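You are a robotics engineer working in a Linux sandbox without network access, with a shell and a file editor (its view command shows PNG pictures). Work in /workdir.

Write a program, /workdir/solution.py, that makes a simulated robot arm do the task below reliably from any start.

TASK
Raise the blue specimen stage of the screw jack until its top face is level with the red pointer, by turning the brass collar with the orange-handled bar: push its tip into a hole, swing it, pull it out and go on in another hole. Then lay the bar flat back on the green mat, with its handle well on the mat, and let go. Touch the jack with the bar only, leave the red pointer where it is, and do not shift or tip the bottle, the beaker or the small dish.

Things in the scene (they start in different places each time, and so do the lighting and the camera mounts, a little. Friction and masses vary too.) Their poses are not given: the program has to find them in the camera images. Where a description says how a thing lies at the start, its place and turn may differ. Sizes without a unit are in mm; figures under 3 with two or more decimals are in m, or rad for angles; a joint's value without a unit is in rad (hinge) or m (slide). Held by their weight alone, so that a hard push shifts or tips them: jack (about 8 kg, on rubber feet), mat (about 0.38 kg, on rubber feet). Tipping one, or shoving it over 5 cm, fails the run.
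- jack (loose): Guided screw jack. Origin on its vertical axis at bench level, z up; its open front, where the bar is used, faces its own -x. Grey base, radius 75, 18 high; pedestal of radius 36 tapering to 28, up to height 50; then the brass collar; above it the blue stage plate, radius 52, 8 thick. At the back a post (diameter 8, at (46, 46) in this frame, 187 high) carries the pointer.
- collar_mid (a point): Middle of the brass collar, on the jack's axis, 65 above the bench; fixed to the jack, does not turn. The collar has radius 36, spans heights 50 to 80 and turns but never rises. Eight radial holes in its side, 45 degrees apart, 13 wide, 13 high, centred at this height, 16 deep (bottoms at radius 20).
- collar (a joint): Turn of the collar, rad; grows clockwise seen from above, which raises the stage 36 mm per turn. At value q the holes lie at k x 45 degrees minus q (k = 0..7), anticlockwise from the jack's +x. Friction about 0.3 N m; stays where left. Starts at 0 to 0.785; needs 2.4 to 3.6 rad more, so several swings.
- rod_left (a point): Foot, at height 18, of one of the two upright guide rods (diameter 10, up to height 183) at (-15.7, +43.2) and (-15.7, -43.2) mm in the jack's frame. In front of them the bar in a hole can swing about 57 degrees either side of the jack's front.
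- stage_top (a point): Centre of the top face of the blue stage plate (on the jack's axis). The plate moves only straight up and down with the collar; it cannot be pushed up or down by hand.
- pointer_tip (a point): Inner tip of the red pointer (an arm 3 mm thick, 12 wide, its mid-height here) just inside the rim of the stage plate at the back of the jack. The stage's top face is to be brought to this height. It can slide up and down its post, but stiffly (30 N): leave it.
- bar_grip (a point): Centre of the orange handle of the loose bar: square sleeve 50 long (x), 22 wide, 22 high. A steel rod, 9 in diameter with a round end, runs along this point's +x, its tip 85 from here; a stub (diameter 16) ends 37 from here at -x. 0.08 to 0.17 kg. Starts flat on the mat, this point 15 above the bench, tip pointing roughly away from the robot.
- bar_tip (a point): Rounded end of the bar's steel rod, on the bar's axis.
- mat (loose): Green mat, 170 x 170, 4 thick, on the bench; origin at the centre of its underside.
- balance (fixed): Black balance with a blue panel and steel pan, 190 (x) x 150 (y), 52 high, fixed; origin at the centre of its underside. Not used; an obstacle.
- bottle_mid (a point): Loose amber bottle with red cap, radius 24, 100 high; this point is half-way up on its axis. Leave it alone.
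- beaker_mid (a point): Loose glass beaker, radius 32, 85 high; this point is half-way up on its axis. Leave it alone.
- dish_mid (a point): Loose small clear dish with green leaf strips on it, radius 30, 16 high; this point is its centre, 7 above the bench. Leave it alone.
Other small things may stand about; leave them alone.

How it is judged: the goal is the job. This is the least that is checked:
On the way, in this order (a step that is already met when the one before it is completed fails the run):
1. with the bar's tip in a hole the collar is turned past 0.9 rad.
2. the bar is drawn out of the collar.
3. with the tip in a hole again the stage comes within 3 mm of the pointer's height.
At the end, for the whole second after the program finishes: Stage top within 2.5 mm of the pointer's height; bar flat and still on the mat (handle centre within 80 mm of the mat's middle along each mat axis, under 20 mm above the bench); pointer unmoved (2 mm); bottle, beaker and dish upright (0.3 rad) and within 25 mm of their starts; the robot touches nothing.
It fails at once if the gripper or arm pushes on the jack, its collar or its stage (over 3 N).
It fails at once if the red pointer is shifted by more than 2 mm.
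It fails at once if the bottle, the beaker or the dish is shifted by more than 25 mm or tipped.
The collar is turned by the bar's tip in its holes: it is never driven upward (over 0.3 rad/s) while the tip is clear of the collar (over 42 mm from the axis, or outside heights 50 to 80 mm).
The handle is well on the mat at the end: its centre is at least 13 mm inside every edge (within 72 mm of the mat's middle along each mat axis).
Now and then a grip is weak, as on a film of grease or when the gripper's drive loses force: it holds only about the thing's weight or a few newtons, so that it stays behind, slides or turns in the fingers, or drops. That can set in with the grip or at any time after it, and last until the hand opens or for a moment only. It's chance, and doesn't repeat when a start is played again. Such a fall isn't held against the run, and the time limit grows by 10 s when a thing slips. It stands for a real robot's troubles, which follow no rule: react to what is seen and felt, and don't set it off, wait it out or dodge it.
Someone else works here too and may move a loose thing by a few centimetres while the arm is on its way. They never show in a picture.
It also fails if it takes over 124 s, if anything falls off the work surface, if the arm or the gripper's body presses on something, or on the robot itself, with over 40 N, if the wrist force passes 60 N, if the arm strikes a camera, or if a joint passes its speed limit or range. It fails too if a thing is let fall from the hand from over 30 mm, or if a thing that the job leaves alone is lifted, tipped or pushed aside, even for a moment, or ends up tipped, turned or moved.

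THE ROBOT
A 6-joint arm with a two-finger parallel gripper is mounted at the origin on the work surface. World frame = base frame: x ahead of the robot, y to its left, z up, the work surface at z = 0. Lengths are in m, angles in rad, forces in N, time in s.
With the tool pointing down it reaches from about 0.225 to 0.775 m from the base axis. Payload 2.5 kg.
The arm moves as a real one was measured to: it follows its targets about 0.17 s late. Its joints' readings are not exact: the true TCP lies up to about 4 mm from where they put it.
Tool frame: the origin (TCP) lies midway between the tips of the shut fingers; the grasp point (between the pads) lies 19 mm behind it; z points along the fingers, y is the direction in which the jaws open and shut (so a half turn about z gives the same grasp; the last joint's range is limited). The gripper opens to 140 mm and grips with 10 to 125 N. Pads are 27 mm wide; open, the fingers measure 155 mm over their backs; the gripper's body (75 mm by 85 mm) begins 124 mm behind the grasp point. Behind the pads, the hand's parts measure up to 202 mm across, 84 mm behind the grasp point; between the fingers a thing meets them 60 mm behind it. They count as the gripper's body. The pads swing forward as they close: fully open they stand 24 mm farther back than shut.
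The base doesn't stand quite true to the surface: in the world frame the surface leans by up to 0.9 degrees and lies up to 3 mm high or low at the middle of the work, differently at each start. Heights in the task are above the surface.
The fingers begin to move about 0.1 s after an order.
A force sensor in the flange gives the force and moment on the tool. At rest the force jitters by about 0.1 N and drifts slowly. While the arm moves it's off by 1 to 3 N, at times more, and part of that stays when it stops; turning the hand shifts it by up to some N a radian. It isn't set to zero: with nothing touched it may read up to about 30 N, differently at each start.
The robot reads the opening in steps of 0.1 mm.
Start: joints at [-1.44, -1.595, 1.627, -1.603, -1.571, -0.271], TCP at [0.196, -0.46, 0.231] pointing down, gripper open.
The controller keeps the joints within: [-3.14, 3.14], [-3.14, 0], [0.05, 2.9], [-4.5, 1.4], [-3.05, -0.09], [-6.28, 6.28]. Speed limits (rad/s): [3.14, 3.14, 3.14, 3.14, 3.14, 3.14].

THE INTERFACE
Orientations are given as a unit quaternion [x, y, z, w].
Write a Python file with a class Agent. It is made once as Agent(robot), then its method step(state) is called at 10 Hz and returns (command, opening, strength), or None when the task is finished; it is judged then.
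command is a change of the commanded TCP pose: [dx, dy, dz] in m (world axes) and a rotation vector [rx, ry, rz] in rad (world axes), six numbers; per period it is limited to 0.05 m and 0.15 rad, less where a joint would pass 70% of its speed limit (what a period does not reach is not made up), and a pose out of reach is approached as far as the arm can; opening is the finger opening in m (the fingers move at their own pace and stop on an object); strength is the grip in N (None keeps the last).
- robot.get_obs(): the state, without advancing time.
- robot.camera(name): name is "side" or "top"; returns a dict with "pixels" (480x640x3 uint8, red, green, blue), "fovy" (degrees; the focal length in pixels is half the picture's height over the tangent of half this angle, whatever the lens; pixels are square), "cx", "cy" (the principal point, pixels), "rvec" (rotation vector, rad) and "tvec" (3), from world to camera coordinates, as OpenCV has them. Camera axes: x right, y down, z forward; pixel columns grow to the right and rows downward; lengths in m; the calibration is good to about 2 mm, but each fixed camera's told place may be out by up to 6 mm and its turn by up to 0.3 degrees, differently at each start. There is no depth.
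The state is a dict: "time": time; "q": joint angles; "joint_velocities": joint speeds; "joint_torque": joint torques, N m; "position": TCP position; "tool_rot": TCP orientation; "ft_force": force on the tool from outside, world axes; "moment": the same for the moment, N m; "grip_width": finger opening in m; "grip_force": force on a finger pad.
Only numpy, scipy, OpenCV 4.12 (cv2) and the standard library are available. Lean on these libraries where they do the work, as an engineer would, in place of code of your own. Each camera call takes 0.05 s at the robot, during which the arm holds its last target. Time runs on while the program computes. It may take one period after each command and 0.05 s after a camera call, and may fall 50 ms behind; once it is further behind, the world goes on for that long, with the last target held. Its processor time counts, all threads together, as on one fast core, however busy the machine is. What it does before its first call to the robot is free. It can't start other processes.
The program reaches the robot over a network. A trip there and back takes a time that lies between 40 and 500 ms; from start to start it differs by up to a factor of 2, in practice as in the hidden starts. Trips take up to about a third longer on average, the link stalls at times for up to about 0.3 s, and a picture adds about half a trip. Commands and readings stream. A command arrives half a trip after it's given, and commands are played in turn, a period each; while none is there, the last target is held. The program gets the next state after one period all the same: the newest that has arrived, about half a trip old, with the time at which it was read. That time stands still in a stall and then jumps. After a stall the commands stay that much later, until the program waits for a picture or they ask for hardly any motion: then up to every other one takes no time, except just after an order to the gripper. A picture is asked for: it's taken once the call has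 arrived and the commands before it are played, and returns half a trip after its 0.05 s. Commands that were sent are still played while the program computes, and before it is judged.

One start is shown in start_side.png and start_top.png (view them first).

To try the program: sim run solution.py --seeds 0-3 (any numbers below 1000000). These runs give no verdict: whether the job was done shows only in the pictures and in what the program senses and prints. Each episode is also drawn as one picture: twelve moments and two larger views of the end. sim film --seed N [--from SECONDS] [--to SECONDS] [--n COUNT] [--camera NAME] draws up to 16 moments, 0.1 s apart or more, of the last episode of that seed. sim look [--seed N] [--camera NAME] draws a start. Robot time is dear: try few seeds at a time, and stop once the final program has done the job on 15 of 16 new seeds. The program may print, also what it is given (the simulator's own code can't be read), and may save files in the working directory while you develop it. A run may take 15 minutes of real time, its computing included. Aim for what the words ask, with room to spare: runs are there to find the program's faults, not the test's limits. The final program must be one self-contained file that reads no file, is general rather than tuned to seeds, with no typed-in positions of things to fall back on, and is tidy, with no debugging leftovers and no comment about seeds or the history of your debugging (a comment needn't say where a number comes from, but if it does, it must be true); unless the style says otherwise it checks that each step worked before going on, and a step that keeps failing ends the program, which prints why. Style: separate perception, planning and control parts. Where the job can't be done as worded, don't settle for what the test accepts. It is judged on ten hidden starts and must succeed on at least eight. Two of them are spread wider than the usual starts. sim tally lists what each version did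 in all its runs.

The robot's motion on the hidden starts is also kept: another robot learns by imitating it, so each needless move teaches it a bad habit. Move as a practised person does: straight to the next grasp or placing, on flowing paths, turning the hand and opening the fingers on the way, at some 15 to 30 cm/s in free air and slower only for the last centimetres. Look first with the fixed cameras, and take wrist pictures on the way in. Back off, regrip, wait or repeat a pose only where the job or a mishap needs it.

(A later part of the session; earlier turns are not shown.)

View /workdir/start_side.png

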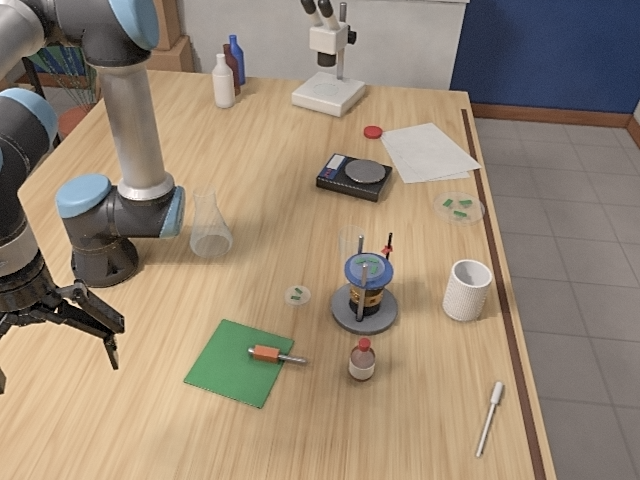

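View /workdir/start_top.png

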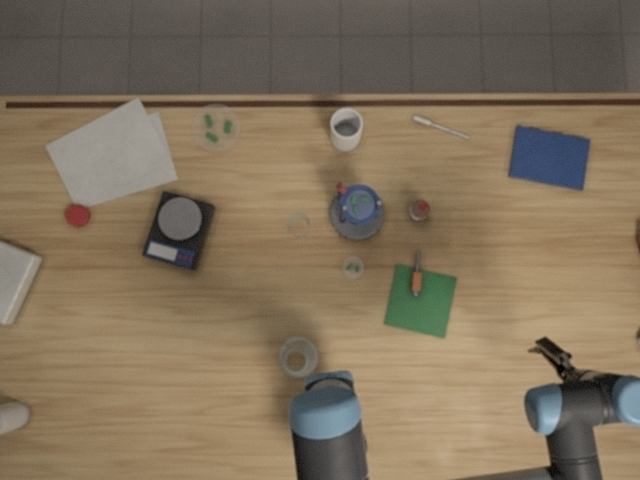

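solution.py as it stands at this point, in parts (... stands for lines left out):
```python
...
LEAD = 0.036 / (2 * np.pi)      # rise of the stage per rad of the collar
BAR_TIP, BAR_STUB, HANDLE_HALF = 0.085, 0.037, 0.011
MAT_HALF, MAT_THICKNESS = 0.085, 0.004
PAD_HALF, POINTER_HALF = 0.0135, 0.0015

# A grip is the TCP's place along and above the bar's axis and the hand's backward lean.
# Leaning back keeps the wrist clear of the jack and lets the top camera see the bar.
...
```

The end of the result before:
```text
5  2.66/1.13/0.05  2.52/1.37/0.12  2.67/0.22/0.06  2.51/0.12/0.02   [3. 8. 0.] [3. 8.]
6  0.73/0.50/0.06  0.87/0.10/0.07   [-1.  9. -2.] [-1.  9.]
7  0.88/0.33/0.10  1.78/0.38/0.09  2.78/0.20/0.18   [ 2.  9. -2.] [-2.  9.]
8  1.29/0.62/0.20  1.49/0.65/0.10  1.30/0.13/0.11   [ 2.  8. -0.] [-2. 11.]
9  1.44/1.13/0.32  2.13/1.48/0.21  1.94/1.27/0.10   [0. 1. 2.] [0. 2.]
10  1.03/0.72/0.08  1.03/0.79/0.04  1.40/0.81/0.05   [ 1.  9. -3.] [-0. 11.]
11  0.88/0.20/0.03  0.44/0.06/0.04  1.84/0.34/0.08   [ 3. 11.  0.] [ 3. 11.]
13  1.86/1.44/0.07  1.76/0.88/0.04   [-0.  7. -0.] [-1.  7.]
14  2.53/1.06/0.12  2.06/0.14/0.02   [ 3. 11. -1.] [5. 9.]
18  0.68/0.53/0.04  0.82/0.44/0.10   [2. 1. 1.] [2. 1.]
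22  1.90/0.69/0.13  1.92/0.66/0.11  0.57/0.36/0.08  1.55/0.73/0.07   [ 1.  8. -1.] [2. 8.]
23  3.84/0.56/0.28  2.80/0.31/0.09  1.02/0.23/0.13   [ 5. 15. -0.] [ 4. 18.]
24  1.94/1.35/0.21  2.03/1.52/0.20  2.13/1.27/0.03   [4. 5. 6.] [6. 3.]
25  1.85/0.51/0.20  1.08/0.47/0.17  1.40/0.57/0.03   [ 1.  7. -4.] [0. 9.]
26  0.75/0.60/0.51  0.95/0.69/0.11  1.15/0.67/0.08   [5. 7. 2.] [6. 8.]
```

```bash
cd /workdir && python3 - <<'E'
from ed import *
span(C,'    @staticmethod\n    def spot_grip','            axes =','''    def spot_grip(self, side, scene):
        """How the bar sits between the fingers.  Steep pitches are tried only if the rod has left its place."""
        swung = self.rod_contrast(HELD_BAR, side, scene, (FINGERS, STAGE)) < 0.4
        coarse = (0.012, 0.008, 0.9 if swung else 0.3), (0.004, 0.004, 0.075)
        fine = (0.003, 0.003, 0.06), (0.0015, 0.0015, 0.02)
        for reach, step in (coarse, fine):
''')
sub(A,"PAD_HALF, POINTER_HALF = 0.0135, 0.0015\n","PAD_HALF = 0.0135\nTOUCH_GAP = 0.001               # the stage shows this far below the pointer's middle when it meets its underside\n")
sub(F,"POINTER_HALF","TOUCH_GAP")
sub(F,"(0.35 if self.touched","(0.4 if self.touched")
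sub(D,"RESTING_HEIGHT + 0.0015]","RESTING_HEIGHT + 0.003]")
sub(D,"place + 0.005 * UP","place + 0.003 * UP")
sub(D,"np.radians(50)  ","np.radians(52)  ")
sub(D,"SWING_LIMIT - 0.04)","SWING_LIMIT - 0.07)")
sub(D,"start = high + 0.02 - (high + 0.02 - hole) % HOLE_PITCH","start = high - (high - hole) % HOLE_PITCH")
sub(F,'''        planned = self.scene["grip"]
        yield from self.align()
        self.eyes.correct_bench(planned)
''','''        yield from self.align()
        self.eyes.correct_bench(self.grasp_height)
''')
span(C,'    def correct_bench','    def search_bar','''    def correct_bench(self, grasp_height):
        """The height at which the bar was grasped, with the grip that came of it, gives the mat's height."""
        scene = self.scene
        if self.bar_on_mat(0.005):
            scene["bench"] += np.clip(grasp_height - scene["grip"][1] - RESTING_HEIGHT - scene["bench"], -0.005, 0.005)

''')
sub(F,'''        if arm.feels(18):''','''        self.grasp_height = arm.measured()[2]
        if arm.feels(18):''')
sub(F,"self.first_height = None","self.first_height = self.grasp_height = None")
E
cat src/c_models.py src/d_plan.py src/e_control.py src/f_task.py > all.txt; sed -n 1,420p all.txt
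```

```bash
cd /workdir && cat src/d_plan.py src/e_control.py
```

```bash
cd /workdir && cat src/f_task.py; sed -n 420,440p all.txt
```

```text
# ======================================================================================
# Perception: the things in the scene
# ======================================================================================

def jack_frame(scene, view=None):
    """The jack's own frame.  Its "size" takes up any bias in where edges appear."""
    frame = pose(scene["collar"], 0.0, *scene["lean"]) @ pose(yaw=scene["heading"])
    frame[:3, :3] *= scene["size"]
    return raised(frame, -COLLAR_HEIGHT)


def raised(frame, height):
    return shifted(frame, height * frame[:3, 2])


def hand_frame(scene, view):
    return shifted(view.tool, scene["hand"])


def mat_frame(scene, view):
    """The mat as its outline shows: 3 mm below where it lies, and of a slightly different size to each camera."""
    frame = pose((*scene["mat"], scene["bench"] - 0.003), 0.0, *scene["lean"]) @ pose(yaw=scene["mat_heading"])
    frame[:3, :2] *= scene["mat_size"][int(view.name == "top")]
    return frame


def jack_solids(view):
    """Base, foot of the pedestal, collar, guide rods and post.  From above only the base is sharp."""
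    rim, sides = ("low", "sides") if view.name == "side" else (None, None)
    return [Cylinder(0.075, (-0.001, 0.018), edges="low high", bevel=0.003),
            Cylinder(0.036, (0.018, 0.020), edges=rim, bevel=0.002),
            Cylinder(COLLAR_RADIUS, (0.050, 0.080), edges=rim, bevel=0.002),
            Cylinder(0.005, (0.026, 0.183), (-0.0157, 0.0432), edges=sides),
            Cylinder(0.005, (0.026, 0.183), (-0.0157, -0.0432), edges=sides),
            Cylinder(0.004, (0.020, 0.187), (0.046, 0.046), edges=sides)]


def stage_solids(view):
    return [Cylinder(0.052, (-0.008, 0.0), edges="low high lip" if view.name == "side" else "low high", bevel=0.001)]


def finger_solids(view):
    """The two finger tips, then the linkage and the body, which only hide things."""
    inner = max(view.opening / 2, 0.0105)
    tip = -0.024 * (view.opening / 0.14) ** 2
    width = (0.001 - PAD_HALF, PAD_HALF - 0.001)
    return [Box((-PAD_HALF, PAD_HALF), (side * inner, side * (inner + 0.0045)), (tip - 0.065, tip)) for side in (-1, 1)] + [
        Box(width, (side * (inner + near), side * (inner + far)), span, edges=False)
        for near, far, span in ((0.0, 0.01, (-0.06, -0.035)), (0.0, 0.028, (-0.09, -0.06)), (-0.005, 0.046, (-0.125, -0.09)))
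        for side in (-1, 1)] + [Cylinder(0.04, (-0.36, -0.14), edges=None)]


def bar_solids(view):
    return [Box((-0.025, 0.025), (-HANDLE_HALF, HANDLE_HALF), (-HANDLE_HALF, HANDLE_HALF)),
            Cylinder(0.004, (0.025, BAR_TIP - 0.003), axis=0, edges="sides"),
            Cylinder(0.008, (-BAR_STUB, -0.025), axis=0, edges=None)]


CAP=[Cylinder(0.039, (-0.3956, -0.3756), (-0.0043, -0.0038), edges="low sides", bevel=0.006)]

JACK = Model(jack_solids, jack_frame)
STAGE = Model(stage_solids, lambda scene, view: raised(jack_frame(scene), scene["stage"]))
POINTER_ARM = Model(lambda view: [Box((0.046, 0.065), (-0.006, 0.006), (-0.0015, 0.0015))],
                    lambda scene, view: raised(jack_frame(scene), scene["pointer"]) @ pose(yaw=np.pi / 4), "red")
POINTER_SLIDE = Model(lambda view: [Box((0.038, 0.054), (0.038, 0.054), (-0.0015, 0.0015))],
                      lambda scene, view: raised(jack_frame(scene), scene["pointer"]), "red")
MAT = Model(lambda view: [Box((-MAT_HALF, MAT_HALF), (-MAT_HALF, MAT_HALF), (0.0, MAT_THICKNESS))],
            mat_frame, "green")
LOOSE_BAR = Model(bar_solids, lambda scene, view: pose(scene["bar"] + scene["bench"] * UP, *scene["bar_angles"]),
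                  "orange", rendering="bare")
HELD_BAR = Model(bar_solids, lambda scene, view: hand_frame(scene, view) @ bar_in_tool(scene["grip"]), "orange")
FINGERS = Model(finger_solids, hand_frame, "dark", False)
WRIST_CAP = Model(lambda view: CAP,
                  lambda scene, view: hand_frame(scene, view) @ pose(yaw=-view.last_joint), "blue", rendering="hue")

CAMERA_PRIOR = (0.0, (0.003, 0.003, 0.0025, 0.0025))
CAMERAS = {"side": CAMERA_PRIOR, "top": CAMERA_PRIOR}
GRIP_SPREAD = (0.002, 0.002, 0.015)
MAT_MARGIN = 0.02
RESTING_HEIGHT = MAT_THICKNESS + HANDLE_HALF

Obstacle = namedtuple("Obstacle", "place radius")


class Perception:
    """Keeps the scene up to date from pictures."""

    def __init__(self):
        self.scene = {"side": np.zeros(4), "top": np.zeros(4), "hand": np.zeros(3), "bench": 0.0,
                      "lean": np.zeros(2), "size": 1.0, "mat_size": np.ones(2), "heading": 0.0, "stage": 0.13, "pointer": 0.15,
                      "grip": GRIP.copy()}
        self.pointer_readings = []
        self.obstacles = {}

    # -- Looks

    def survey(self, side, top):
        """The first look, with the arm out of the way."""
        self.spot_jack(side, top, ())
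        self.fit_jack((side, top), CAMERAS, [], ())
        self.read_pointer(side, ())
        self.read_holes(side, ())
        self.spot_obstacles(side, top)
        if not self.spot_mat(top):
            raise Failure("the mat is not in sight")
        if not self.spot_bar(None, top, self.scene["mat"], 0.12, 0.0):
            raise Failure("the bar is not in sight")

    def locate_bar(self, side, top):
        """Places the loose bar against the open hand, which is close to it."""
        scene = self.scene
        self.lock_camera(FINGERS, side)
        self.lock_camera(WRIST_CAP, top)
        blockers = (FINGERS, JACK, STAGE)
        self.spot_mat(top)
        if not self.spot_bar(side, top, scene["bar"][:2], 0.08, scene["bar_angles"][0]):
            return False
        hand, bar = [(FINGERS, side), (FINGERS, top), (WRIST_CAP, top)], [(LOOSE_BAR, top), (LOOSE_BAR, side)]
        if self.bar_on_mat(0.005):
            scene["bench"] += scene["bar"][2] - RESTING_HEIGHT
            self.support = fit(scene, {**CAMERAS, "bench": (0.0, 0.005), "lean": (0.0, 0.007), "mat": (scene["mat"], 0.01),
                        "mat_heading": (scene["mat_heading"], 0.1), "mat_size": (1.0, 0.015)},
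                hand + [(MAT, side), (MAT, top)], (*blockers, LOOSE_BAR), 6)
            priors = {"bar": ((*scene["bar"][:2], RESTING_HEIGHT), (0.01, 0.01, 1e-5)),
                      "bar_angles": (scene["bar_angles"], (0.3, 1e-4, 1e-4))}
            return max(fit(scene, priors, bar, blockers, 6)) > 0.4
        priors = {**CAMERAS, "bar": (scene["bar"], 0.01), "bar_angles": (scene["bar_angles"], (0.3, 0.05, 0.02))}
        return max(fit(scene, priors, bar + hand, (*blockers, LOOSE_BAR), 6)[:2]) > 0.4

    def align(self, side, top, expected_hole):
        """Places the jack against the bar in the hand.  False if that bar cannot be made out."""
        scene = self.scene
        blockers = (FINGERS, HELD_BAR)
        self.lock_camera(FINGERS, side, blockers)
        if not self.spot_grip(side, scene):
            return False
        self.lock_camera(WRIST_CAP, top)
        self.spot_jack(side, top, blockers)
        priors = {**CAMERAS, "grip": (scene["grip"], GRIP_SPREAD)}
        support = self.support = self.fit_jack((side, top), priors, [(HELD_BAR, side), (HELD_BAR, top), (FINGERS, side)], blockers)
        self.refine_pitch(side, scene)
        self.read_pointer(side, blockers)
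        self.read_holes(side, blockers, expected_hole)
        self.spot_obstacles(side, top)
        self.spot_mat(top)
        return support[0] > 0.4

    def glance(self, side, expected_hole):
        """Reads the stage and the holes.  Returns how far the jack has shifted, and the grip."""
        scene, blockers = self.scene, (FINGERS, HELD_BAR)
        trial = dict(scene)
        fit(trial, {"side": (scene["side"], (1e-6, 1e-6, 0.02, 0.02))}, [(JACK, side)], (STAGE, *blockers), 12)
        trial["stage"] = self.spot_stage(side, trial)
        fit(trial, {"stage": (trial["stage"], 0.01)}, [(STAGE, side)], (JACK, *blockers), 1)
        pixels = [side.project(scene["collar"], state["side"]) for state in (scene, trial)]
        jack_shift = np.linalg.norm(pixels[1] - pixels[0]) * np.linalg.norm(side.eye - scene["collar"]) / side.focal
        scene["stage"] = trial["stage"]
        self.read_holes(side, blockers, expected_hole)
        return jack_shift, self.read_grip(side)

    def read_grip(self, side):
        """The grip as the side camera shows it, or None if the bar cannot be made out."""
        trial = dict(self.scene)
        blockers = (JACK, STAGE, FINGERS, HELD_BAR)
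        if not self.spot_grip(side, trial):
            return None
        self.support = support = fit(trial, {"hand": (0.0, 0.001), "grip": (trial["grip"], GRIP_SPREAD)},
                      [(HELD_BAR, side), (FINGERS, side)], blockers, 2)
        self.trial = trial
        return trial["grip"] if support[0] > 0.4 else None

    def correct_bench(self, grasp_height):
        """The height at which the bar was grasped, with the grip that came of it, gives the mat's height."""
        scene = self.scene
        if self.bar_on_mat(0.005):
            scene["bench"] += np.clip(grasp_height - scene["grip"][1] - RESTING_HEIGHT - scene["bench"], -0.005, 0.005)

    def search_bar(self, side, top):
        """A rough pose of a bar that may lie anywhere."""
        self.spot_mat(top)
        return self.spot_bar(side, top, self.scene["mat"], np.inf)

    def inspect_mat(self, top):
        """Whether the bar, as seen from above, lies well on the mat."""
        self.spot_mat(top)
        found = self.spot_bar(None, top, self.scene["mat"], 0.12, heading_of(top.tool[:3, 0]))
        return found and self.bar_on_mat(MAT_MARGIN)

    # -- Rough searches

    def lock_camera(self, model, view, blockers=()):
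        """Corrects a camera by where it shows a part of the arm."""
        shift = Outline(model, view, self.scene, blockers).best_shift(self.scene, 8)
        self.scene[view.name] = self.scene[view.name] + np.r_[0, 0, shift / view.focal]

    def plan_view(self, view, tint, grid):
        return view.sample(view.tints[tint], view.project(grid, self.scene[view.name]))

    def spot_jack(self, side, top, blockers):
        """A blue disc on a grey one from above; height and heading from the side."""
        scene = self.scene
        grid = bench_grid(0.018)
        grey, blue = self.plan_view(top, "grey", grid), self.plan_view(top, "blue", bench_grid(0.13))
        place, score = peak(grid, ring_mean(grey, 0, 0.072) - ring_mean(grey, 0.082, 0.1)
                            + ring_mean(blue, 0, 0.05) - ring_mean(blue, 0.06, 0.085))
        if score < 0.7:
            raise Failure("the jack is not in sight")
        start = scene["collar"] = np.r_[place[:2], COLLAR_HEIGHT]
        shift = Outline(JACK, side, scene, (STAGE, *blockers), slice(3)).best_shift(scene, 12)

        def misses(point):
            return np.concatenate([view.project(start, scene[view.name]) + moved - view.project(point, scene[view.name])
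                                   for view, moved in ((side, shift), (top, 0))])

        solution = least_squares(misses, start)
        scene["collar"] = solution.x
        seen = {**scene, "side": scene["side"] + np.r_[0, 0, solution.fun[:2] / side.focal]}
        scene["stage"] = seen["stage"] = self.spot_stage(side, seen)
        seen["pointer"] = scene["stage"] + 0.012
        headings = heading_of(place) + np.arange(-1.0, 1.0, 0.015)
        red = np.array([carry(POINTER_ARM.place({**seen, "heading": heading}, top), np.array([[0.056, 0, 0]]))[0] for heading in headings])
        red = top.sample(cv2.GaussianBlur(top.tints["red"], (0, 0), 2), top.project(red, scene["top"]))
        seen["heading"] = headings[red.argmax()] if red.max() > 0.1 else heading_of(place)
        uprights = Outline(JACK, side, seen, (STAGE,), slice(3, None))
        scene["heading"], _ = peak(headings, uprights.scores(seen, "heading", headings) / len(uprights.points) + 0.4 * red)

    @staticmethod
    def spot_stage(side, scene):
        heights = np.arange(0.115, 0.16, 0.001)
        return peak(heights, Outline(STAGE, side, scene, (JACK,)).scores(scene, "stage", heights))[0]

    def spot_mat(self, top):
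        """The smallest rectangle round the largest green patch.  False if much of it is hidden."""
        grid = bench_grid(self.scene["bench"] + MAT_THICKNESS)
        green = (self.plan_view(top, "green", grid) > 0.5).astype(np.uint8)
        count, labels, stats, _ = cv2.connectedComponentsWithStats(green)
        if count < 2:
            return False
        patch = grid[labels == 1 + stats[1:, cv2.CC_STAT_AREA].argmax(), :2]
        middle, sides, degrees = cv2.minAreaRect(patch.astype(np.float32))
        if np.abs(np.array(sides) - 2 * MAT_HALF).max() > 0.015:
            return False
        self.scene.update(mat=np.array(middle), mat_heading=np.radians(degrees))
        return True

    def spot_handle(self, top, around, reach):
        """The middle and the axis of the orange patch near a place, seen from above, or None."""
        scene = self.scene
        grid = bench_grid(scene["bench"] + RESTING_HEIGHT)
        orange = self.plan_view(top, "orange", grid)
        red_things = [(POINTER_ARM.place(scene, top) @ (0.058, 0, 0, 1))[:3]]
        if "bottle" in self.obstacles:
            red_things += [np.r_[self.obstacles["bottle"].place, height] for height in (0.06, 0.1)]
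        for point in red_things:
            behind = point + (point - top.eye) * (grid[0, 0, 2] - point[2]) / (point[2] - top.eye[2])
            orange *= np.linalg.norm(grid - behind, axis=-1) > 0.026
        within = np.linalg.norm(grid[..., :2] - around, axis=-1) < reach
        place, score = peak(grid, within * (ring_mean(orange, 0, 0.012) - ring_mean(orange, 0.035, 0.05)))
        if score < 0.25:
            return None
        near = np.linalg.norm(grid - place, axis=-1) < 0.035
        axis = np.linalg.eigh(np.cov(grid[near, :2].T, aweights=orange[near]))[1][:, 1]
        return np.average(grid[near], axis=0, weights=orange[near]), heading_of(axis)

    def spot_bar(self, side, top, around, reach, likely_yaw=None):
        """The handle from above, its height from the side if that is given, then the rod's direction."""
        scene, blockers = self.scene, (FINGERS, JACK, STAGE)
        handle = self.spot_handle(top, around, reach)
        if handle is None:
            return False
        place, axis = handle
        views = [top, side] if side else [top]
        if side and side.shows(side.project(place, scene["side"]), 15):
            ray = place + np.arange(-0.015, 0.07, 0.001)[:, None] * unit(top.eye - place)
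            blurred = cv2.GaussianBlur(side.tints["orange"], (0, 0), 4)
            higher, score = peak(ray, side.sample(blurred, side.project(ray, scene["side"])))
            place = higher if score > 0.25 else place
        scene["bar"] = place - scene["bench"] * UP
        ring = place + [0.035 * along(angle) for angle in np.arange(0, 2 * np.pi, 0.2)]
        for view in views:
            view.remove_backdrop(ring, scene[view.name])

        def rod_seen(angles):
            contrasts = [self.rod_contrast(LOOSE_BAR, view, {**scene, "bar_angles": angles}, blockers) for view in views]
            return np.minimum(contrasts, 0.5).mean() + (0 if likely_yaw is None else 0.1 * cos(angles[0] - likely_yaw))

        def outline_seen(angles):
            turned = {**scene, "bar_angles": angles}
            outline = Outline(LOOSE_BAR, side, turned, blockers)
            return outline.score_at(turned, outline.best_shift(turned, 3)) - 0.4 * len(outline.points)

        angles = max((np.array([wrap(yaw), 0, 0]) for yaw in (axis, axis + np.pi)), key=rod_seen)
        if side and not self.bar_lies_low():
            angles = max((angles + (0, pitch, 0) for pitch in np.arange(-0.5, 0.51, 0.1)), key=outline_seen)
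        scene["bar_angles"] = angles
        return rod_seen(angles) > 0.22

    @staticmethod
    def rod_contrast(bar, view, scene, blockers):
        """How much the line of the bar's rod stands out from both its flanks.  Middling if it is hidden."""
        points = carry(bar.place(scene, view), np.arange(0.042, 0.08, 0.003)[:, None] * (1, 0, 0))
        pixels = view.project(points, scene[view.name])
        seen = view.shows(pixels, 6) & ~np.any([part for model in blockers for part in hidden_by(model, points, view, scene)], axis=0)
        if seen.sum() < 4:
            return 0.2
        normal = unit(pixels[-1] - pixels[0])[::-1] * (1, -1)
        flank = 1.5 + 0.0045 * view.focal / np.linalg.norm(view.eye - points[0])
        lines = pixels[seen] + np.arange(-3, 3.1, 0.75)[:, None, None] * normal
        left, rod, right = (view.sample(view.colours, lines + k * flank * normal) for k in (-1, 0, 1))
        steps = [np.linalg.norm(np.median(step, axis=1), axis=1) for step in (rod - left, rod - right, left - right)]
        return (steps[0] + steps[1] - steps[2]).max()

    def spot_grip(self, side, scene):
        """How the bar sits between the fingers.  Steep pitches are tried only if the rod has left its place."""
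        swung = self.rod_contrast(HELD_BAR, side, scene, (FINGERS, STAGE)) < 0.4
        coarse = (0.012, 0.008, 0.9 if swung else 0.3), (0.004, 0.004, 0.075)
        fine = (0.003, 0.003, 0.06), (0.0015, 0.0015, 0.02)
        for reach, step in (coarse, fine):
            axes = (np.arange(-end, end + gap / 2, gap) for end, gap in zip(reach, step))
            changes = np.stack(np.meshgrid(*axes), -1).reshape(-1, 3)
            outline = Outline(HELD_BAR, side, scene, (FINGERS, STAGE))
            scores = outline.scores(scene, "grip", scene["grip"] + changes) / max(len(outline.points), 1)
            doubt = 0.03 * np.linalg.norm(changes / (0.005, 0.005, 0.05), axis=1).clip(max=3)
            scene["grip"], score = peak(scene["grip"] + changes, scores - doubt)
        return score > 0.5

    def spot_obstacles(self, side, top):
        """The bottle by its red cap, the beaker as a pale hollow ring.  What is not seen stays as it was."""
        x, y = self.scene["collar"][:2]
        region = {"x": (x - 0.25, x + 0.15), "y": (y - 0.3, y + 0.3)}
        grid = bench_grid(0.097, **region)
        free = np.linalg.norm(grid[..., :2] - (x, y), axis=-1) > 0.105
        from_side, from_top = (ring_mean(self.plan_view(view, "red", grid), 0, 0.009) for view in (side, top))
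        place, score = peak(grid, free * (cv2.dilate(from_side, np.ones((5, 5))) + from_top))
        if score > 1.15:
            self.obstacles["bottle"] = Obstacle(place[:2], 0.024)
            free &= np.linalg.norm(grid - place, axis=-1) > 0.055

        if np.linalg.norm(top.tool[:2, 3] - (x, y)) < 0.3:
            free &= np.abs((grid - top.tool[:3, 3]) @ top.tool[:3, 1]) > 0.06
        pale = self.plan_view(top, "pale", bench_grid(0.085, **region))
        plain = cv2.erode((np.abs(pale) < 0.22).astype(np.float32), np.ones((3, 3)))
        wall, hollow, around = (ring_mean(pale * plain, *ring) / np.maximum(ring_mean(plain, *ring), 0.1)
                                for ring in ((0.02, 0.032), (0, 0.012), (0.038, 0.05)))
        free &= ring_mean(plain, 0, 0.032) > 0.9
        place, score = peak(grid, free * np.minimum(wall - around, 2 * (wall - hollow)))
        if score > 0.045:
            self.obstacles["beaker"] = Obstacle(place[:2], 0.032)

    # -- Measurements

    def fit_jack(self, views, priors, sightings, blockers):
        """Fits the jack along with other sightings and returns the support of those."""
        scene = self.scene
        priors = {**priors, "collar": ((*scene["collar"][:2], COLLAR_HEIGHT), (0.02, 0.02, 0.004)),
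                  "heading": (scene["heading"], 0.1), "stage": (scene["stage"], 0.01),
                  "lean": (0.0, (0.007, 0.003)), "size": (0.99, 0.01)}
        own = [(model, view) for view in views for model in (JACK, STAGE)]
        support = fit(scene, priors, own + sightings, (JACK, STAGE, *blockers))
        if min(support[:2]) < 0.5:
            raise Failure("the jack's outline does not match the side picture")
        return support[len(own):]

    @staticmethod
    def refine_pitch(side, scene):
        """Lays the held rod's axis where its dark underside meets its lit top.

        Shine blurs the rod's outline, but this line stays sharp.
        """
        def brightness(pitch, aside):
            points = np.c_[np.arange(0.05, 0.08, 0.002), np.zeros((15, 2))]
            frame = HELD_BAR.place({**scene, "grip": scene["grip"] + (0, 0, pitch)}, side)
            upward = unit(np.cross(side.eye - frame[:3, 3], frame[:3, 0]))
            pixels = side.project(carry(frame, points) + aside * upward * np.sign(upward[2]), scene["side"])
            return side.sample(side.log, pixels, cv2.INTER_CUBIC).mean()

        pitches = np.arange(-0.1, 0.101, 0.004)
        scores = np.array([brightness(pitch, 0.002) - 1.5 * brightness(pitch, -0.002) + 0.5 * brightness(pitch, -0.006)
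                           for pitch in pitches])
        scene["grip"] = scene["grip"] + (0, 0, peak(pitches, scores - 10 * pitches ** 2)[0])

    def read_pointer(self, side, blockers):
        scene, parts = self.scene, (POINTER_ARM, POINTER_SLIDE)
        blockers = (JACK, *parts, *blockers)
        if self.pointer_readings:
            heights = scene["pointer"] + np.arange(-0.004, 0.004, 0.0002)
        else:
            heights = scene["stage"] + np.arange(2.1, 3.9, 0.035) * LEAD
        scene["pointer"] = heights.mean()
        outlines = [Outline(part, side, scene, blockers) for part in parts]
        height, score = peak(heights, sum(outline.scores(scene, "pointer", heights) for outline in outlines))
        self.ps = score
        if score > 15:
            self.pointer_readings.append(height)
        if not self.pointer_readings:
            raise Failure("the pointer is not in sight")
        scene["pointer"] = np.mean(self.pointer_readings)

    def read_holes(self, side, blockers, expected=None):
        """The world heading of a hole, from the collar's wall unrolled into a strip.

        A hole can look darker or brighter than the brass round it, so only sizes of contrast count.
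        """
        scene = self.scene
        frame = jack_frame(scene)
        aside = np.radians(np.arange(-66, 66.1, 1.5))
        headings = heading_of(side.eye - scene["collar"]) + aside
        local = headings - scene["heading"]
        wall = COLLAR_RADIUS * np.c_[np.cos(local), np.sin(local), 0 * local] + np.arange(0.053, 0.0781, 0.001)[:, None, None] * UP
        points = carry(frame, wall.reshape(-1, 3))
        hidden = hidden_by(JACK, points, side, scene)[3:]
        hidden += [part for model in blockers for part in hidden_by(model, points, side, scene)]
        hidden = np.any(hidden, axis=0).reshape(wall.shape[:2]).any(axis=0)
        weights = np.cos(aside) * (np.convolve(hidden, np.ones(3), "same") == 0)
        strip = side.sample(side.log, side.project(points, scene["side"]), cv2.INTER_CUBIC).mean(axis=1).reshape(wall.shape[:2])

        candidates = np.arange(0, HOLE_PITCH, 0.01)
        off_hole = np.abs(wrap(headings - candidates[:, None], HOLE_PITCH)) - HOLE_WIDTH / 2 / COLLAR_RADIUS
        inside, at_wall = np.clip(0.5 - off_hole / 0.06, 0, 1), np.exp(-(off_hole / 0.06) ** 2)
        brass = (strip[1:4].mean(axis=0) + strip[21:24].mean(axis=0)) / 2
```

```text
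# ======================================================================================
# Planning
# ======================================================================================
# A hand pose is (x, y, z, yaw, lean) of the TCP; a path is one hand pose per period.

TRAVEL_SPEED, SWING_SPEED, ACCELERATION = 0.28, 0.22, 0.55
CARRY_HEIGHT = 0.135            # passes over the bottle and the beaker
OPENING = 0.046

# Distances of the bar's tip from the jack's axis.
TIP_FAR, TIP_CLEAR, TIP_SEATED = 0.088, 0.054, 0.025
AIM_HIGH = 0.0007               # the pictures put the tip about this much too high
SWING_LIMIT = np.radians(52)    # either side of the front, short of the guide rods
BACKLASH = 0.1                  # how far the collar trails the bar that turns it
LAST_TURN = 0.55                # the least turn that is left for the last stroke
OVERRUN = 0.35                  # how far the last stroke may go past where the pointer should be met
GRIP_TOLERANCE = (0.011, 0.011, 0.15)


def hand_pose(hand):
    return pose(hand[:3], hand[3], -hand[4], np.pi)


def hand_on_bar(position, yaw, grip, pitch=0.0):
    """The hand pose that has a given grip on a bar."""
    return np.r_[(pose(position, yaw, pitch) @ tool_in_bar(grip))[:3, 3], yaw, grip[2] - pitch]


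def backed_off(hand, back, up):
    """The hand pose moved back along the bar's line and up."""
    return hand + np.r_[up * UP - back * along(hand[3]), 0, 0]


def hovering(grasp):
    """Where the hand stops before a grasp: close to the bar, without hiding it from the cameras."""
    return backed_off(grasp, 0.04, 0.055)


def tip_shift(grip, other):
    """How far apart two grips put the bar's tip."""
    return np.linalg.norm((bar_in_tool(grip) - bar_in_tool(other)) @ (BAR_TIP, 0, 0, 1))


def fit_for_work(grip):
    return (np.abs(grip - GRIP) < GRIP_TOLERANCE).all()


def at_height(hand, height):
    return np.r_[hand[:2], height, hand[3:]]


def smooth_path(corners, speed=TRAVEL_SPEED, limit=None, to_hands=np.asarray, acceleration=ACCELERATION):
    """A path that rounds off the corners, within limits on speed and acceleration.

    limit(points, distance to go) gives further speed limits along the way.
    """
    degree = min(2, len(corners) - 1)
    knots = np.r_[np.zeros(degree), np.linspace(0, 1, len(corners) - degree + 1), np.ones(degree)]
    points = BSpline(knots, np.array(corners), degree)(np.linspace(0, 1, 400))
    hands = to_hands(points)
    moves = np.diff(hands, axis=0) * (1, 1, 1, 0.23, 0.3)
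    steps = np.linalg.norm(moves, axis=1) + 1e-9
    travelled = np.r_[0, np.cumsum(steps)]
    bend = np.linalg.norm(np.diff(unit(moves), axis=0), axis=1) / steps[1:]
    speeds = np.r_[0, np.clip(np.sqrt(2 * acceleration / (bend + 1e-9)), 0.02, speed), 0]
    if limit:
        speeds = np.minimum(speeds, limit(points, travelled[-1] - travelled))
    speeds = np.sqrt((speeds ** 2 + 2 * acceleration * np.abs(travelled - travelled[:, None])).min(axis=1))
    times = np.r_[0, np.cumsum(2 * steps / (speeds[1:] + speeds[:-1]))]
    ticks = np.linspace(0, times[-1], max(int(np.ceil(times[-1] / PERIOD)), 1) + 1)[1:]
    return np.stack([np.interp(ticks, times, column) for column in hands.T], axis=1)


def gentle_end(points, to_go):
    return 0.006 + 2.2 * to_go


def hand_clearance(hand, scene, obstacles):
    """The least room between the half-open hand and the jack or the things that stand near it."""
    back = np.arange(0, 0.2, 0.01)
    half_x = np.where(back > 0.14, 0.04, 0.018)
    half_y = np.minimum(OPENING / 2 + 0.012 + 0.7 * np.maximum(back - 0.045, 0), 0.075)
    points = carry(hand_pose(hand), np.vstack([np.c_[i * half_x, j * half_y, -back]
                                               for i in (-1, 0, 1) for j in (-1, -0.5, 0, 0.5, 1)]))
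    axis = scene["collar"][:2]
    cylinders = [(axis, 0.075, 0.018), (axis, 0.055, 0.187), *((*thing, 0.1) for thing in obstacles.values())]
    return min(np.maximum(np.linalg.norm(points[:, :2] - place, axis=1) - radius, points[:, 2] - top).min()
               for place, radius, top in cylinders)


def plan_grasp(scene, obstacles):
    """The grip and hand pose for the loose bar: the usual grip, or the nearest with room for the hand."""
    yaw, pitch, _ = scene["bar_angles"]
    options = []
    for lean in GRIP[2] * np.array([1, 0.5, 0, -0.75]):
        for slide in (0, -0.008, 0.008):
            grip = np.array([GRIP[0] + slide, GRIP[1] + PAD_HALF * (abs(np.sin(lean)) - np.sin(GRIP[2])), lean])
            hand = hand_on_bar(scene["bar"] + scene["bench"] * UP, wrap(yaw), grip, pitch)
            room = min(hand_clearance(stop, scene, obstacles) for stop in (hand, hovering(hand)))
            if room > 0.008:
                return grip, hand
            options.append((room, grip, hand))
    room, grip, hand = max(options, key=lambda option: option[0])
    if room < 0.002:
        raise Failure("there is no room for the hand round the bar")
    return grip, hand


def plan_viewpoint(scene, obstacles):
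    """A hovering pose in which the arm hides neither the bar nor its own fingers from the cameras."""
    place = scene["bar"] + scene["bench"] * UP
    yaw = scene["bar_angles"][0]
    yaw = np.clip(yaw if abs(yaw) < 2 else 0.0, max(heading_of(place) - 1.1, -0.9), 0.6)
    hand = hovering(hand_on_bar(place, yaw, GRIP))
    while hand_clearance(hand, scene, obstacles) < 0.015:
        hand = backed_off(hand, 0.005, 0.01)
    return hand


def transfer(start, hover):
    """Corners of the way between two poses above the bench, over whatever stands on it."""
    if np.linalg.norm(start[:2] - hover[:2]) < 0.07 and abs(start[3] - hover[3]) < 0.8:
        return []
    above = at_height(backed_off(hover, 0.03, 0), 0.21)
    rise = [at_height(start, 0.21)] if start[2] < 0.19 else []
    return [*rise, at_height(0.7 * above + 0.3 * start, 0.22), above]


def plan_approach(start, hover):
    return smooth_path([start, *transfer(start, hover), hover])


def plan_step_aside(start):
    """Up, and round the robot's base towards its right, to clear the cameras' view."""
    turned = pose(yaw=-0.45)[:2, :2] @ start[:2] * min(0.42 / np.linalg.norm(start[:2]), 1)
    return smooth_path([start, at_height(backed_off(start, 0.02, 0), 0.23), np.r_[turned, 0.23, heading_of(turned), GRIP[2]]])


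def plan_descent(start, grasp):
    over = [backed_off(grasp, 0.025, 0.05)] if np.linalg.norm((start - hovering(grasp))[:4]) > 0.015 else []
    return smooth_path([start, *transfer(start, hovering(grasp)), *over, backed_off(grasp, 0.012, 0.03), grasp], limit=gentle_end)


def plan_release(scene, place, yaw, grip):
    """The last corners of the way that lays the bar flat on the mat.

    A bar that has swung far round in the fingers, or whose grip is not known, is landed tip first
    and drawn back until it lies flat.
    """
    place = np.r_[place, scene["bench"] + RESTING_HEIGHT + 0.003]
    if grip is not None and abs(grip[2] - GRIP[2]) < 0.3:
        goal = hand_on_bar(place, yaw, grip)
        return [at_height(goal, max(goal[2], place[2] - HANDLE_HALF + 0.002 + PAD_HALF * abs(np.sin(grip[2]))))]
    goal = hand_on_bar(place + 0.003 * UP, yaw, GRIP)
    dip = 1.0 if grip is None else max(grip[2] - GRIP[2], 0.0)
    return [backed_off(goal, BAR_TIP * (np.cos(angle) - 1), BAR_TIP * np.sin(angle)) for angle in (dip, dip / 2, 0)]


def swing_window(scene, obstacles):
    """The lowest and highest heading of the bar at which the hand clears rods, bottle and beaker.

    A side on which nothing was seen gets extra room, for the beaker is hard to see.
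    """
    limits = {}
    for place, radius in obstacles.values():
        offset = scene["collar"][:2] - place
        bearing, distance = wrap(heading_of(offset) - scene["heading"]), np.linalg.norm(offset)
        if distance < 0.27:
            room = abs(bearing) - np.arcsin(min((radius + 0.034) / distance, 1))
            limits[bearing > 0] = min(limits.get(bearing > 0, SWING_LIMIT), room)
    low, high = (limits.get(side, SWING_LIMIT - 0.07) for side in (False, True))
    if low + high < HOLE_PITCH + BACKLASH + 0.2:
        raise Failure("the bottle and the beaker leave no room to swing the bar")
    return scene["heading"] - low, scene["heading"] + high


Stroke = namedtuple("Stroke", "heading turn last")


def plan_stroke(hole, window, remaining, may_finish):
    """The heading at which the bar goes in, and how far it then turns the collar at most."""
    low, high = window
    start = high - (high - hole) % HOLE_PITCH
    reach = start - low - BACKLASH
    if not may_finish or (reach < remaining + OVERRUN / 2 and remaining > LAST_TURN + 0.1):
        return Stroke(start, min(reach, remaining - LAST_TURN), False)
    if reach - HOLE_PITCH > remaining + OVERRUN:
        start -= HOLE_PITCH
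    return Stroke(start, min(reach, remaining + OVERRUN), True)


class JackPaths:
    """Paths with the bar in hand, laid out round the jack's axis so that they never cross it.

    A station is (heading from the TCP to the axis, distance from the axis, z, yaw, lean).
    """

    def __init__(self, scene):
        self.collar, self.front, self.grip = scene["collar"], scene["heading"], scene["grip"]

    def hands(self, stations):
        around, distance = stations[:, 0], stations[:, 1:2]
        return np.c_[self.collar[:2] - distance * np.c_[np.cos(around), np.sin(around)], stations[:, 2:]]

    def station(self, hand):
        offset = self.collar[:2] - hand[:2]
        return np.r_[heading_of(offset), np.linalg.norm(offset), hand[2:]]

    def aimed(self, heading, tip, rise=0.0):
        """The station with the bar level and pointing at the axis, its tip that far from it."""
        return np.array([heading, tip + BAR_TIP - self.grip[0], self.collar[2] + self.grip[1] + AIM_HIGH + rise, heading, self.grip[2]])

    def tip_distance(self, hand):
        return self.station(hand)[1] - BAR_TIP + self.grip[0]

    def path(self, start, stations, speed=TRAVEL_SPEED, limit=None):
        return smooth_path([self.station(start), *stations], speed, limit, self.hands)

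    def arch(self, outer, inner):
        """Corners of the way from a place on the bench to the jack's front.

        It passes over the bottle and the beaker, and is straight except where it skirts the jack.
        """
        length = np.linalg.norm(inner[:2] - outer[:2])
        shares = np.linspace(0.08, max(1 - 0.05 / length, 0.5), 4)
        corners = [self.station(at_height(outer + share * (inner - outer), CARRY_HEIGHT)) for share in shares]
        for corner in corners:
            corner[1] = max(corner[1], TIP_FAR + BAR_TIP + 0.005)
        return [self.station(at_height(outer, max(0.09, outer[2]))), *corners]

    def clear_of_stage(self, start):
        """Hand poses that draw the tip out from under the stage, if it is there."""
        room = np.linalg.norm(start[:2] + BAR_TIP * along(start[3])[:2] - self.collar[:2])
        return [backed_off(start, (0.085 - room) * share, 0.012 * share ** 2) for share in (0.4, 1) if room < 0.07]

    def lookout(self, heading):
        """The place in front of the jack where both cameras see the bar well."""
        return self.aimed(np.clip(heading, self.front - 0.4, min(self.front + 0.5, 0.45)), TIP_FAR, 0.03)

    def to_jack(self, start, heading):
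        clear, goal = self.clear_of_stage(start), self.lookout(heading)
        corners = [self.station(hand) for hand in clear]
        if start[2] < 0.055 or abs(self.station(start)[0] - self.front) > SWING_LIMIT or self.tip_distance(start) > 0.11:
            corners += self.arch([start, *clear][-1], self.hands(goal[None])[0])
        return self.path(start, [*corners, goal])

    def to_mat(self, start, landing):
        clear = self.clear_of_stage(start)
        corners = [*map(self.station, clear), *self.arch(landing[0], [start, *clear][-1])[::-1], *map(self.station, landing)]
        return self.path(start, corners, limit=gentle_end)

    def parked(self, heading):
        """Where the bar ends up when it is drawn out for good."""
        return self.aimed(heading, 0.08, 0.015)

    def into_hole(self, start, heading):
        """Creeps while the tip enters the hole's mouth."""
        mouth = self.aimed(heading, COLLAR_RADIUS)[1]
        tips = (0.062,) * bool(self.tip_distance(start) > 0.075) + (0.047, 0.04, TIP_SEATED)
        return self.path(start, [self.aimed(heading, tip) for tip in tips], 0.18, lambda points, to_go: np.interp(
            points[:, 1] - mouth, (-0.009, -0.005, 0.001, 0.04), (0.018, 0.009, 0.009, 0.18)))

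    def swing(self, start, heading, touch=-np.inf):
        """Slows to a creep before the heading at which the stage should touch the pointer."""
        return self.path(start, [self.aimed(heading, TIP_SEATED)], SWING_SPEED,
                         lambda points, to_go: np.maximum(0.36 * (points[:, 0] - touch - 0.03), 0.031))

    def out_of_hole(self, start, heading, onward):
        """Straight out along the hole, then on through further stations."""
        mouth = self.aimed(heading, COLLAR_RADIUS)[1]
        outward = [self.aimed(heading, tip) for tip in (0.029, 0.04, TIP_CLEAR + 0.004) if tip > self.tip_distance(start)]
        return self.path(start, [*outward, *onward],
                         limit=lambda points, to_go: np.interp(points[:, 1] - mouth, (0, 0.015), (0.05, TRAVEL_SPEED)))


# ======================================================================================
# Control
# ======================================================================================

GRIP_STRENGTH, LIGHT_GRIP = 100, 12


class Mishap(Exception):
    """Something went wrong that a fresh grasp can put right."""


class Slip(Mishap):
    """The grip has given way, perhaps only for a moment."""


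class Astray(Mishap):
    """The bar has to be searched for."""


class Arm:
    """Streams paths to the robot.  Its motions are generators that yield one command per period."""

    def __init__(self, robot, state):
        self.robot, self.state = robot, state
        self.target, self.frame = self.measured(), tool_pose(state)
        self.opening, self.strength = state["grip_width"], GRIP_STRENGTH
        self.holding = False
        self.trail = deque([self.target], maxlen=3)
        self.tare()

    def update(self, state):
        self.state = state
        self.trail.append(self.measured())

    def measured(self):
        yaw, pitch, _ = Rotation.from_quat(np.array(self.state["tool_rot"])).as_euler("ZYX")
        return np.r_[self.state["position"], yaw, -pitch]

    def tare(self):
        self.zero, self.zero_twist = np.array(self.state["ft_force"]), self.state["moment"][2]

    def force(self):
        """The force on the hand: along the bar, to its left and up."""
        return (self.state["ft_force"] - self.zero) @ pose(yaw=self.measured()[3])[:3, :3]

    def drag(self):
        """The force against a clockwise swing at the bar's tip.  The moment gives it with the least noise."""
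        return (self.zero_twist - self.state["moment"][2]) / (BAR_TIP + 0.33 * sin(self.target[4]))

    def has_bar(self):
        return 0.002 < self.state["grip_width"] < 0.034

    def grips_firmly(self):
        """Whether the fingers press hard on something as thick as the handle."""
        return 0.012 < self.state["grip_width"] < 0.034 and self.state["grip_force"] > 0.4 * self.strength

    def command(self, hand):
        frame = hand_pose(hand)
        turn = Rotation.from_matrix(frame[:3, :3] @ self.frame[:3, :3].T).as_rotvec()
        change = np.r_[frame[:3, 3] - self.frame[:3, 3], turn]
        self.target, self.frame = np.array(hand), frame
        return change, self.opening, self.strength

    def check_grip(self):
        if self.holding and not self.grips_firmly():
            self.holding = False
            raise Slip("the grip has gone weak" if self.has_bar() else "the bar has left the fingers")

    def hold(self, periods):
        for _ in range(periods):
            yield self.command(self.target)

    def wait_for(self, condition, periods):
        for _ in range(periods):
            if condition():
                return True
            yield self.command(self.target)
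        return condition()

    def follow(self, path, stop=lambda: False, ready=lambda hand: True):
        """Plays a path, waiting before a pose until ready(pose).  False if stop() cut it short."""
        for hand in path:
            for _ in range(20):
                self.check_grip()
                if stop():
                    return False
                if ready(hand):
                    break
                yield self.command(self.target)
            else:
                return False
            yield self.command(hand)
        return True

    def feels(self, force):
        return np.linalg.norm(self.force()) > force

    def move(self, path):
        """Plays a path through free air, and backs off from anything it meets."""
        if not (yield from self.follow(path, lambda: self.feels(25))):
            yield from self.back_off()
            raise Mishap("the hand has met something")

    def back_off(self):
        """Returns to where the hand was just before the latest reading."""
        back = np.array(self.trail[0])
        back[3] = self.target[3] + wrap(back[3] - self.target[3])
        self.holding = False
        yield from self.follow(smooth_path([self.target, back], acceleration=2.0))

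    def ease_up(self, rise):
        """Rises from where the hand has met the surface, and waits for the pressure to go."""
        yield from self.follow(smooth_path([self.target, at_height(self.target, self.measured()[2] + rise)]))
        yield from self.hold(4)

    def look(self, *names):
        """Takes pictures once the arm has come to rest."""
        yield from self.hold(2)
        views = {}
        for name in names:
            shot = self.robot.camera(name)
            self.update(self.robot.get_obs())
            views[name] = View(name, shot, self.state)
        self.check_grip()
        self.tare()
        if np.linalg.norm(self.frame[:3, 3] - self.state["position"]) > 0.001:
            self.frame = tool_pose(self.state)    # some command was cut short; the next makes up for it
        return views
```

```text
# ======================================================================================
# Task
# ======================================================================================

class Task:
    def __init__(self, arm):
        self.arm = arm
        self.eyes = Perception()
        self.scene = self.eyes.scene
        self.first_height = self.grasp_height = None
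        self.drags = deque([9.0], maxlen=12)
        self.touched = False

    def run(self):
        arm, eyes = self.arm, self.eyes
        eyes.survey(**(yield from arm.look("side", "top")))
        self.first_height = self.scene["stage"]
        trouble = None
        for _ in range(8):
            try:
                if trouble:
                    yield from self.recover(trouble)
                if not (arm.holding or self.level() and eyes.bar_on_mat(MAT_MARGIN)):
                    yield from self.pick_up()
                if arm.holding:
                    if not self.level() and fit_for_work(self.scene["grip"]):
                        yield from self.raise_stage()
                    yield from self.put_down(self.scene["grip"])
                if not self.level():
                    raise Mishap("the bar needs a better grip")
                if not eyes.inspect_mat(**(yield from arm.look("top"))):
                    raise Astray("the bar is not well on the mat")
                return
            except Mishap as mishap:
                print(f"{arm.state['time']:.1f} s: {mishap}")
                trouble, arm.holding = mishap, False
        raise Failure(f"after many tries, {trouble}")

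    # -- Taking and leaving the bar

    def pick_up(self):
        arm, scene, eyes = self.arm, self.scene, self.eyes
        arm.opening, arm.strength = OPENING, GRIP_STRENGTH
        yield from arm.move(plan_approach(arm.target, plan_viewpoint(scene, eyes.obstacles)))
        if not eyes.locate_bar(**(yield from arm.look("top", "side"))):
            raise Astray("the bar is not where it was")
        scene["grip"], grasp = plan_grasp(scene, eyes.obstacles)
        if eyes.bar_lies_low() and not eyes.bar_on_mat(0.005):
            yield from self.feel_for_bench(grasp)
        elif not (yield from arm.follow(plan_descent(arm.target, grasp), lambda: arm.feels(12))):
            yield from arm.ease_up(0.003)

        arm.opening = 0.0
        yield from arm.hold(3)
        if not (yield from arm.wait_for(arm.grips_firmly, 10)):
            yield from self.let_go()
            raise Mishap("the fingers have not got a firm hold of the bar")
        self.grasp_height = arm.measured()[2]
        if arm.feels(18):
            yield from arm.ease_up(0.004)
        arm.holding = True

    def feel_for_bench(self, grasp):
        """Off the mat the cameras do not give the height well enough, so the finger tips find it."""
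        arm = self.arm
        above = at_height(grasp, max(grasp[2], self.scene["bench"] + HANDLE_HALF))
        yield from arm.move(plan_descent(arm.target, above))
        yield from arm.hold(4)
        arm.tare()
        if not (yield from arm.follow(smooth_path([above, backed_off(above, 0, -0.018)], 0.004), lambda: arm.feels(3))):
            yield from arm.ease_up(0.006)

    def put_down(self, grip):
        """Lays the bar in the middle of the mat, or straight back if it has only just been lifted."""
        arm, scene = self.arm, self.scene
        if self.over_bar() and self.eyes.bar_on_mat(MAT_MARGIN) and not self.level():
            place, yaw = scene["bar"][:2], arm.target[3]
            landing = plan_release(scene, place, yaw, grip)
            path = smooth_path([arm.target, *landing], limit=gentle_end)
        else:
            yaw = np.clip(arm.target[3], -0.35, 0.35)
            place = scene["mat"] - 0.015 * along(yaw)[:2]
            landing = plan_release(scene, place, yaw, grip)
            path = JackPaths(scene).to_mat(arm.target, landing)
        near = np.flatnonzero(path[:, 2] < landing[0][2] + 0.012)
        split = near[near > path[:, 2].argmax()].min(initial=len(path))
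        yield from arm.move(path[:split])
        arm.holding = False
        if len(landing) > 1:
            arm.strength = LIGHT_GRIP
        yield from arm.follow(path[split:], lambda: arm.feels(15) and arm.measured()[2] < path[-1, 2] + 0.015)
        yield from arm.hold(1)
        yield from self.let_go()
        scene.update(bar=np.r_[place, RESTING_HEIGHT], bar_angles=np.array([yaw, 0, 0]))

    def over_bar(self):
        """Whether the hand is above the place where the bar last lay."""
        return np.linalg.norm(self.arm.target[:2] - self.scene["bar"][:2]) < 0.07

    def let_go(self):
        arm = self.arm
        arm.opening = OPENING
        yield from arm.hold(3)
        yield from arm.follow(smooth_path([arm.target, backed_off(arm.target, 0.012, 0.03), hovering(arm.target)]))

    def recover(self, trouble):
        """Keeps a bar that is held well again; otherwise gets it out of the hand and finds where it lies."""
        arm, scene, paths = self.arm, self.scene, JackPaths(self.scene)
        if arm.opening == 0:
            if paths.tip_distance(arm.target) < 0.07 and arm.target[2] > 0.05:
                heading = wrap(arm.target[3])
                yield from arm.follow(paths.out_of_hole(arm.target, heading, [paths.parked(heading)]))
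            side = (yield from arm.look("side"))["side"]
            if arm.has_bar():
                grip = self.eyes.read_grip(side)
                if isinstance(trouble, Slip) and arm.grips_firmly() and grip is not None and fit_for_work(grip):
                    scene["grip"], arm.holding = grip, True
                    return
                yield from self.put_down(grip)
            arm.opening = OPENING
        if isinstance(trouble, Astray) or not self.over_bar():
            yield from self.search()

    def search(self):
        arm = self.arm
        for _ in range(3):
            if self.eyes.search_bar(**(yield from arm.look("top", "side"))):
                return
            yield from arm.move(plan_step_aside(arm.target))
        raise Failure("the bar is nowhere in sight")

    # -- Working the jack

    def remaining(self):
        """The turn that brings the stage up to the underside of the pointer, which overhangs it."""
        return (self.scene["pointer"] - TOUCH_GAP - self.scene["stage"]) / LEAD

    def level(self):
        return self.remaining() < (0.4 if self.touched else -0.25)

    def next_stroke(self):
        """The job is not finished in the stroke that first takes the collar a radian on."""
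        scene = self.scene
        turned = (scene["stage"] - self.first_height) / LEAD
        return plan_stroke(scene["hole"], swing_window(scene, self.eyes.obstacles), self.remaining(), turned > 1.05)

    def raise_stage(self):
        arm = self.arm
        yield from arm.move(JackPaths(self.scene).to_jack(arm.target, self.next_stroke().heading))
        yield from self.align()
        self.eyes.correct_bench(self.grasp_height)
        misses = 0
        for _ in range(14):
            if self.level():
                return
            stroke = self.next_stroke()
            push = yield from self.insert(stroke.heading)
            if push is None:
                yield from self.swing(stroke)
                yield from self.withdraw()
            else:
                misses += 1
                yield from self.find_hole(stroke.heading, push, misses)
        raise Failure("the stage does not come level with the pointer")

    def align(self, expected_hole=None):
        """Measures the jack against the bar in the hand."""
        scene, before = self.scene, self.scene["grip"]
        if not self.eyes.align(**(yield from self.arm.look("top", "side")), expected_hole=expected_hole):
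            scene["grip"] = before
            raise Mishap("the bar cannot be made out in the hand")
        if not fit_for_work(scene["grip"]):
            raise Mishap("the bar sits badly in the fingers")

    def look_again(self, expected_hole=None):
        arm, paths = self.arm, JackPaths(self.scene)
        heading = arm.target[3]
        yield from arm.move(paths.path(arm.target, [paths.aimed(heading, 0.07), paths.lookout(heading)]))
        yield from self.align(expected_hole)

    def insert(self, heading):
        """Pushes the tip into a hole.  If it is stopped, draws back and returns the force it met."""
        arm, paths = self.arm, JackPaths(self.scene)

        def reached():
            return paths.tip_distance(arm.measured())

        def blocked():
            return arm.force()[0] < -8 or arm.feels(20)

        def close_behind(hand):
            return paths.tip_distance(hand) > min(reached(), COLLAR_RADIUS + 0.001) - 0.0055

        if (yield from arm.follow(paths.into_hole(arm.target, heading), blocked, close_behind)):
            yield from arm.wait_for(lambda: blocked() or reached() < 0.0295, 10)
            if not blocked():
                self.scene["grip"] = self.scene["grip"] + (0, 0.0004 * np.clip(np.trunc(arm.force()[2] / 2) * 2, -4, 4), 0)
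                return None
        push = arm.force()
        print("blocked", push, reached())
        yield from arm.follow(paths.path(arm.target, [paths.aimed(heading, max(reached() + 0.01, 0.046))]))
        yield from arm.wait_for(lambda: not arm.feels(5), 8)
        return push

    def find_hole(self, heading, push, misses):
        """Corrects the aim after the tip was stopped.

        A hole's edge pushes the round tip towards the hole.  On plain wall the tip is tried higher
        and lower, then aimed afresh, and then tried further round the collar.
        """
        scene = self.scene
        sideways = push[1:] / max(-push[0], 1.0) - (0.0, 0.2)
        if np.linalg.norm(sideways) > 0.4:
            left, up = 0.003 * unit(sideways)
        elif misses % 5 == 3:
            return (yield from self.look_again())
        else:
            left, up = {1: (0, 0.0045), 2: (0, -0.009), 4: (0.008, 0), 0: (-0.016, 0)}[misses % 5]
        scene["hole"] = heading - left / COLLAR_RADIUS
        scene["grip"] = scene["grip"] + (0, up, 0)

    def swing(self, stroke):
        """Turns the collar.  The last stroke ends when the drag rises as the stage touches the pointer."""
        arm, scene, remaining = self.arm, self.scene, self.remaining()
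        start = stroke.heading - BACKLASH
        self.touched = False

        def turned():
            return max(wrap(start - arm.measured()[3]), 0.0)

        def stopped():
            if turned() > 0.1 and remaining - turned() > 0.3:
                self.drags.append(arm.drag())
            self.touched |= stroke.last and remaining - turned() < 0.5 and arm.drag() > np.median(self.drags) + 1.5
            return self.touched or arm.feels(32)

        def close_behind(hand):
            return not stroke.last or start - hand[3] < max(turned() + 0.1, 0.6 * remaining + 0.4 * turned())

        path = JackPaths(scene).swing(arm.target, start - stroke.turn, start - remaining if stroke.last else -np.inf)
        try:
            if (yield from arm.follow(path, stopped, close_behind)):
                yield from arm.wait_for(stopped, 6 * stroke.last)
            elif not self.touched:
                yield from arm.back_off()
                raise Mishap("the swing has met too much force")
        finally:
            turn = turned() if self.touched else max(start - arm.target[3], 0.0)
            scene["stage"], scene["hole"] = scene["stage"] + turn * LEAD, stroke.heading - turn

    def withdraw(self):
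        """Draws the bar out, and checks stage and grip on the way to the next hole."""
        arm, scene, paths = self.arm, self.scene, JackPaths(self.scene)
        hole, expected = scene["hole"], self.remaining()
        if self.level():
            onward = [paths.parked(hole)]
        else:
            onward = [paths.aimed(self.next_stroke().heading, TIP_CLEAR + extra) for extra in (0.004, -0.002)]
        yield from arm.follow(paths.out_of_hole(arm.target, hole, onward))

        jack_shift, grip = self.eyes.glance(**(yield from arm.look("side")), expected_hole=hole)
        print("   expected %.2f touched %s drag %.1f" % (expected, self.touched, np.median(self.drags)))
        slipped = grip is None or tip_shift(grip, scene["grip"]) > 0.009
        if self.level():
            scene["grip"] = grip if slipped and grip is not None else scene["grip"]
        elif slipped or jack_shift > 0.002 or abs(self.remaining() - expected) > 0.3:
            yield from self.look_again()


class Agent:
    def __init__(self, robot):
        self.robot = robot
        self.arm = self.commands = None

    def step(self, state):
        if self.arm is None:
            self.arm = Arm(self.robot, state)
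            self.commands = Task(self.arm).run()
        self.arm.update(state)
        try:
            return next(self.commands, None)
        except Failure as failure:
            print(f"Stopped: {failure}")
            return None
        brass = (strip[1:4].mean(axis=0) + strip[21:24].mean(axis=0)) / 2
        cues = ((1.0, inside, np.abs(strip[9:17] - brass)),
                (1.0, at_wall, np.abs(np.gradient(strip[8:18], axis=1))),
                (0.5, inside, np.abs(np.gradient(strip, axis=0))[16:21]))
        trend = np.c_[weights, weights * aside]
        detrend = weights[:, None] * (np.eye(len(aside)) - trend @ np.linalg.pinv(trend))
        scores = sum(share * unit(pattern @ detrend) @ unit(np.sqrt(cue.mean(axis=0)) @ detrend)
                     for share, pattern, cue in cues)
        self.raw = peak(candidates, scores)
        if expected is not None:
            scores -= (wrap(candidates - expected, HOLE_PITCH) / 0.15) ** 2
        scene["hole"], _ = peak(candidates, scores)

    def bar_lies_low(self):
        return self.scene["bar"][2] < 0.03

    def bar_on_mat(self, margin):
        """Whether the loose bar lies low on the mat, with its handle this far inside every edge."""
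        scene = self.scene
        local = (scene["bar"] - (*scene["mat"], 0)) @ pose(yaw=scene["mat_heading"])[:3, :3]
        return np.abs(local[:2]).max() < MAT_HALF - margin and self.bar_lies_low()
```

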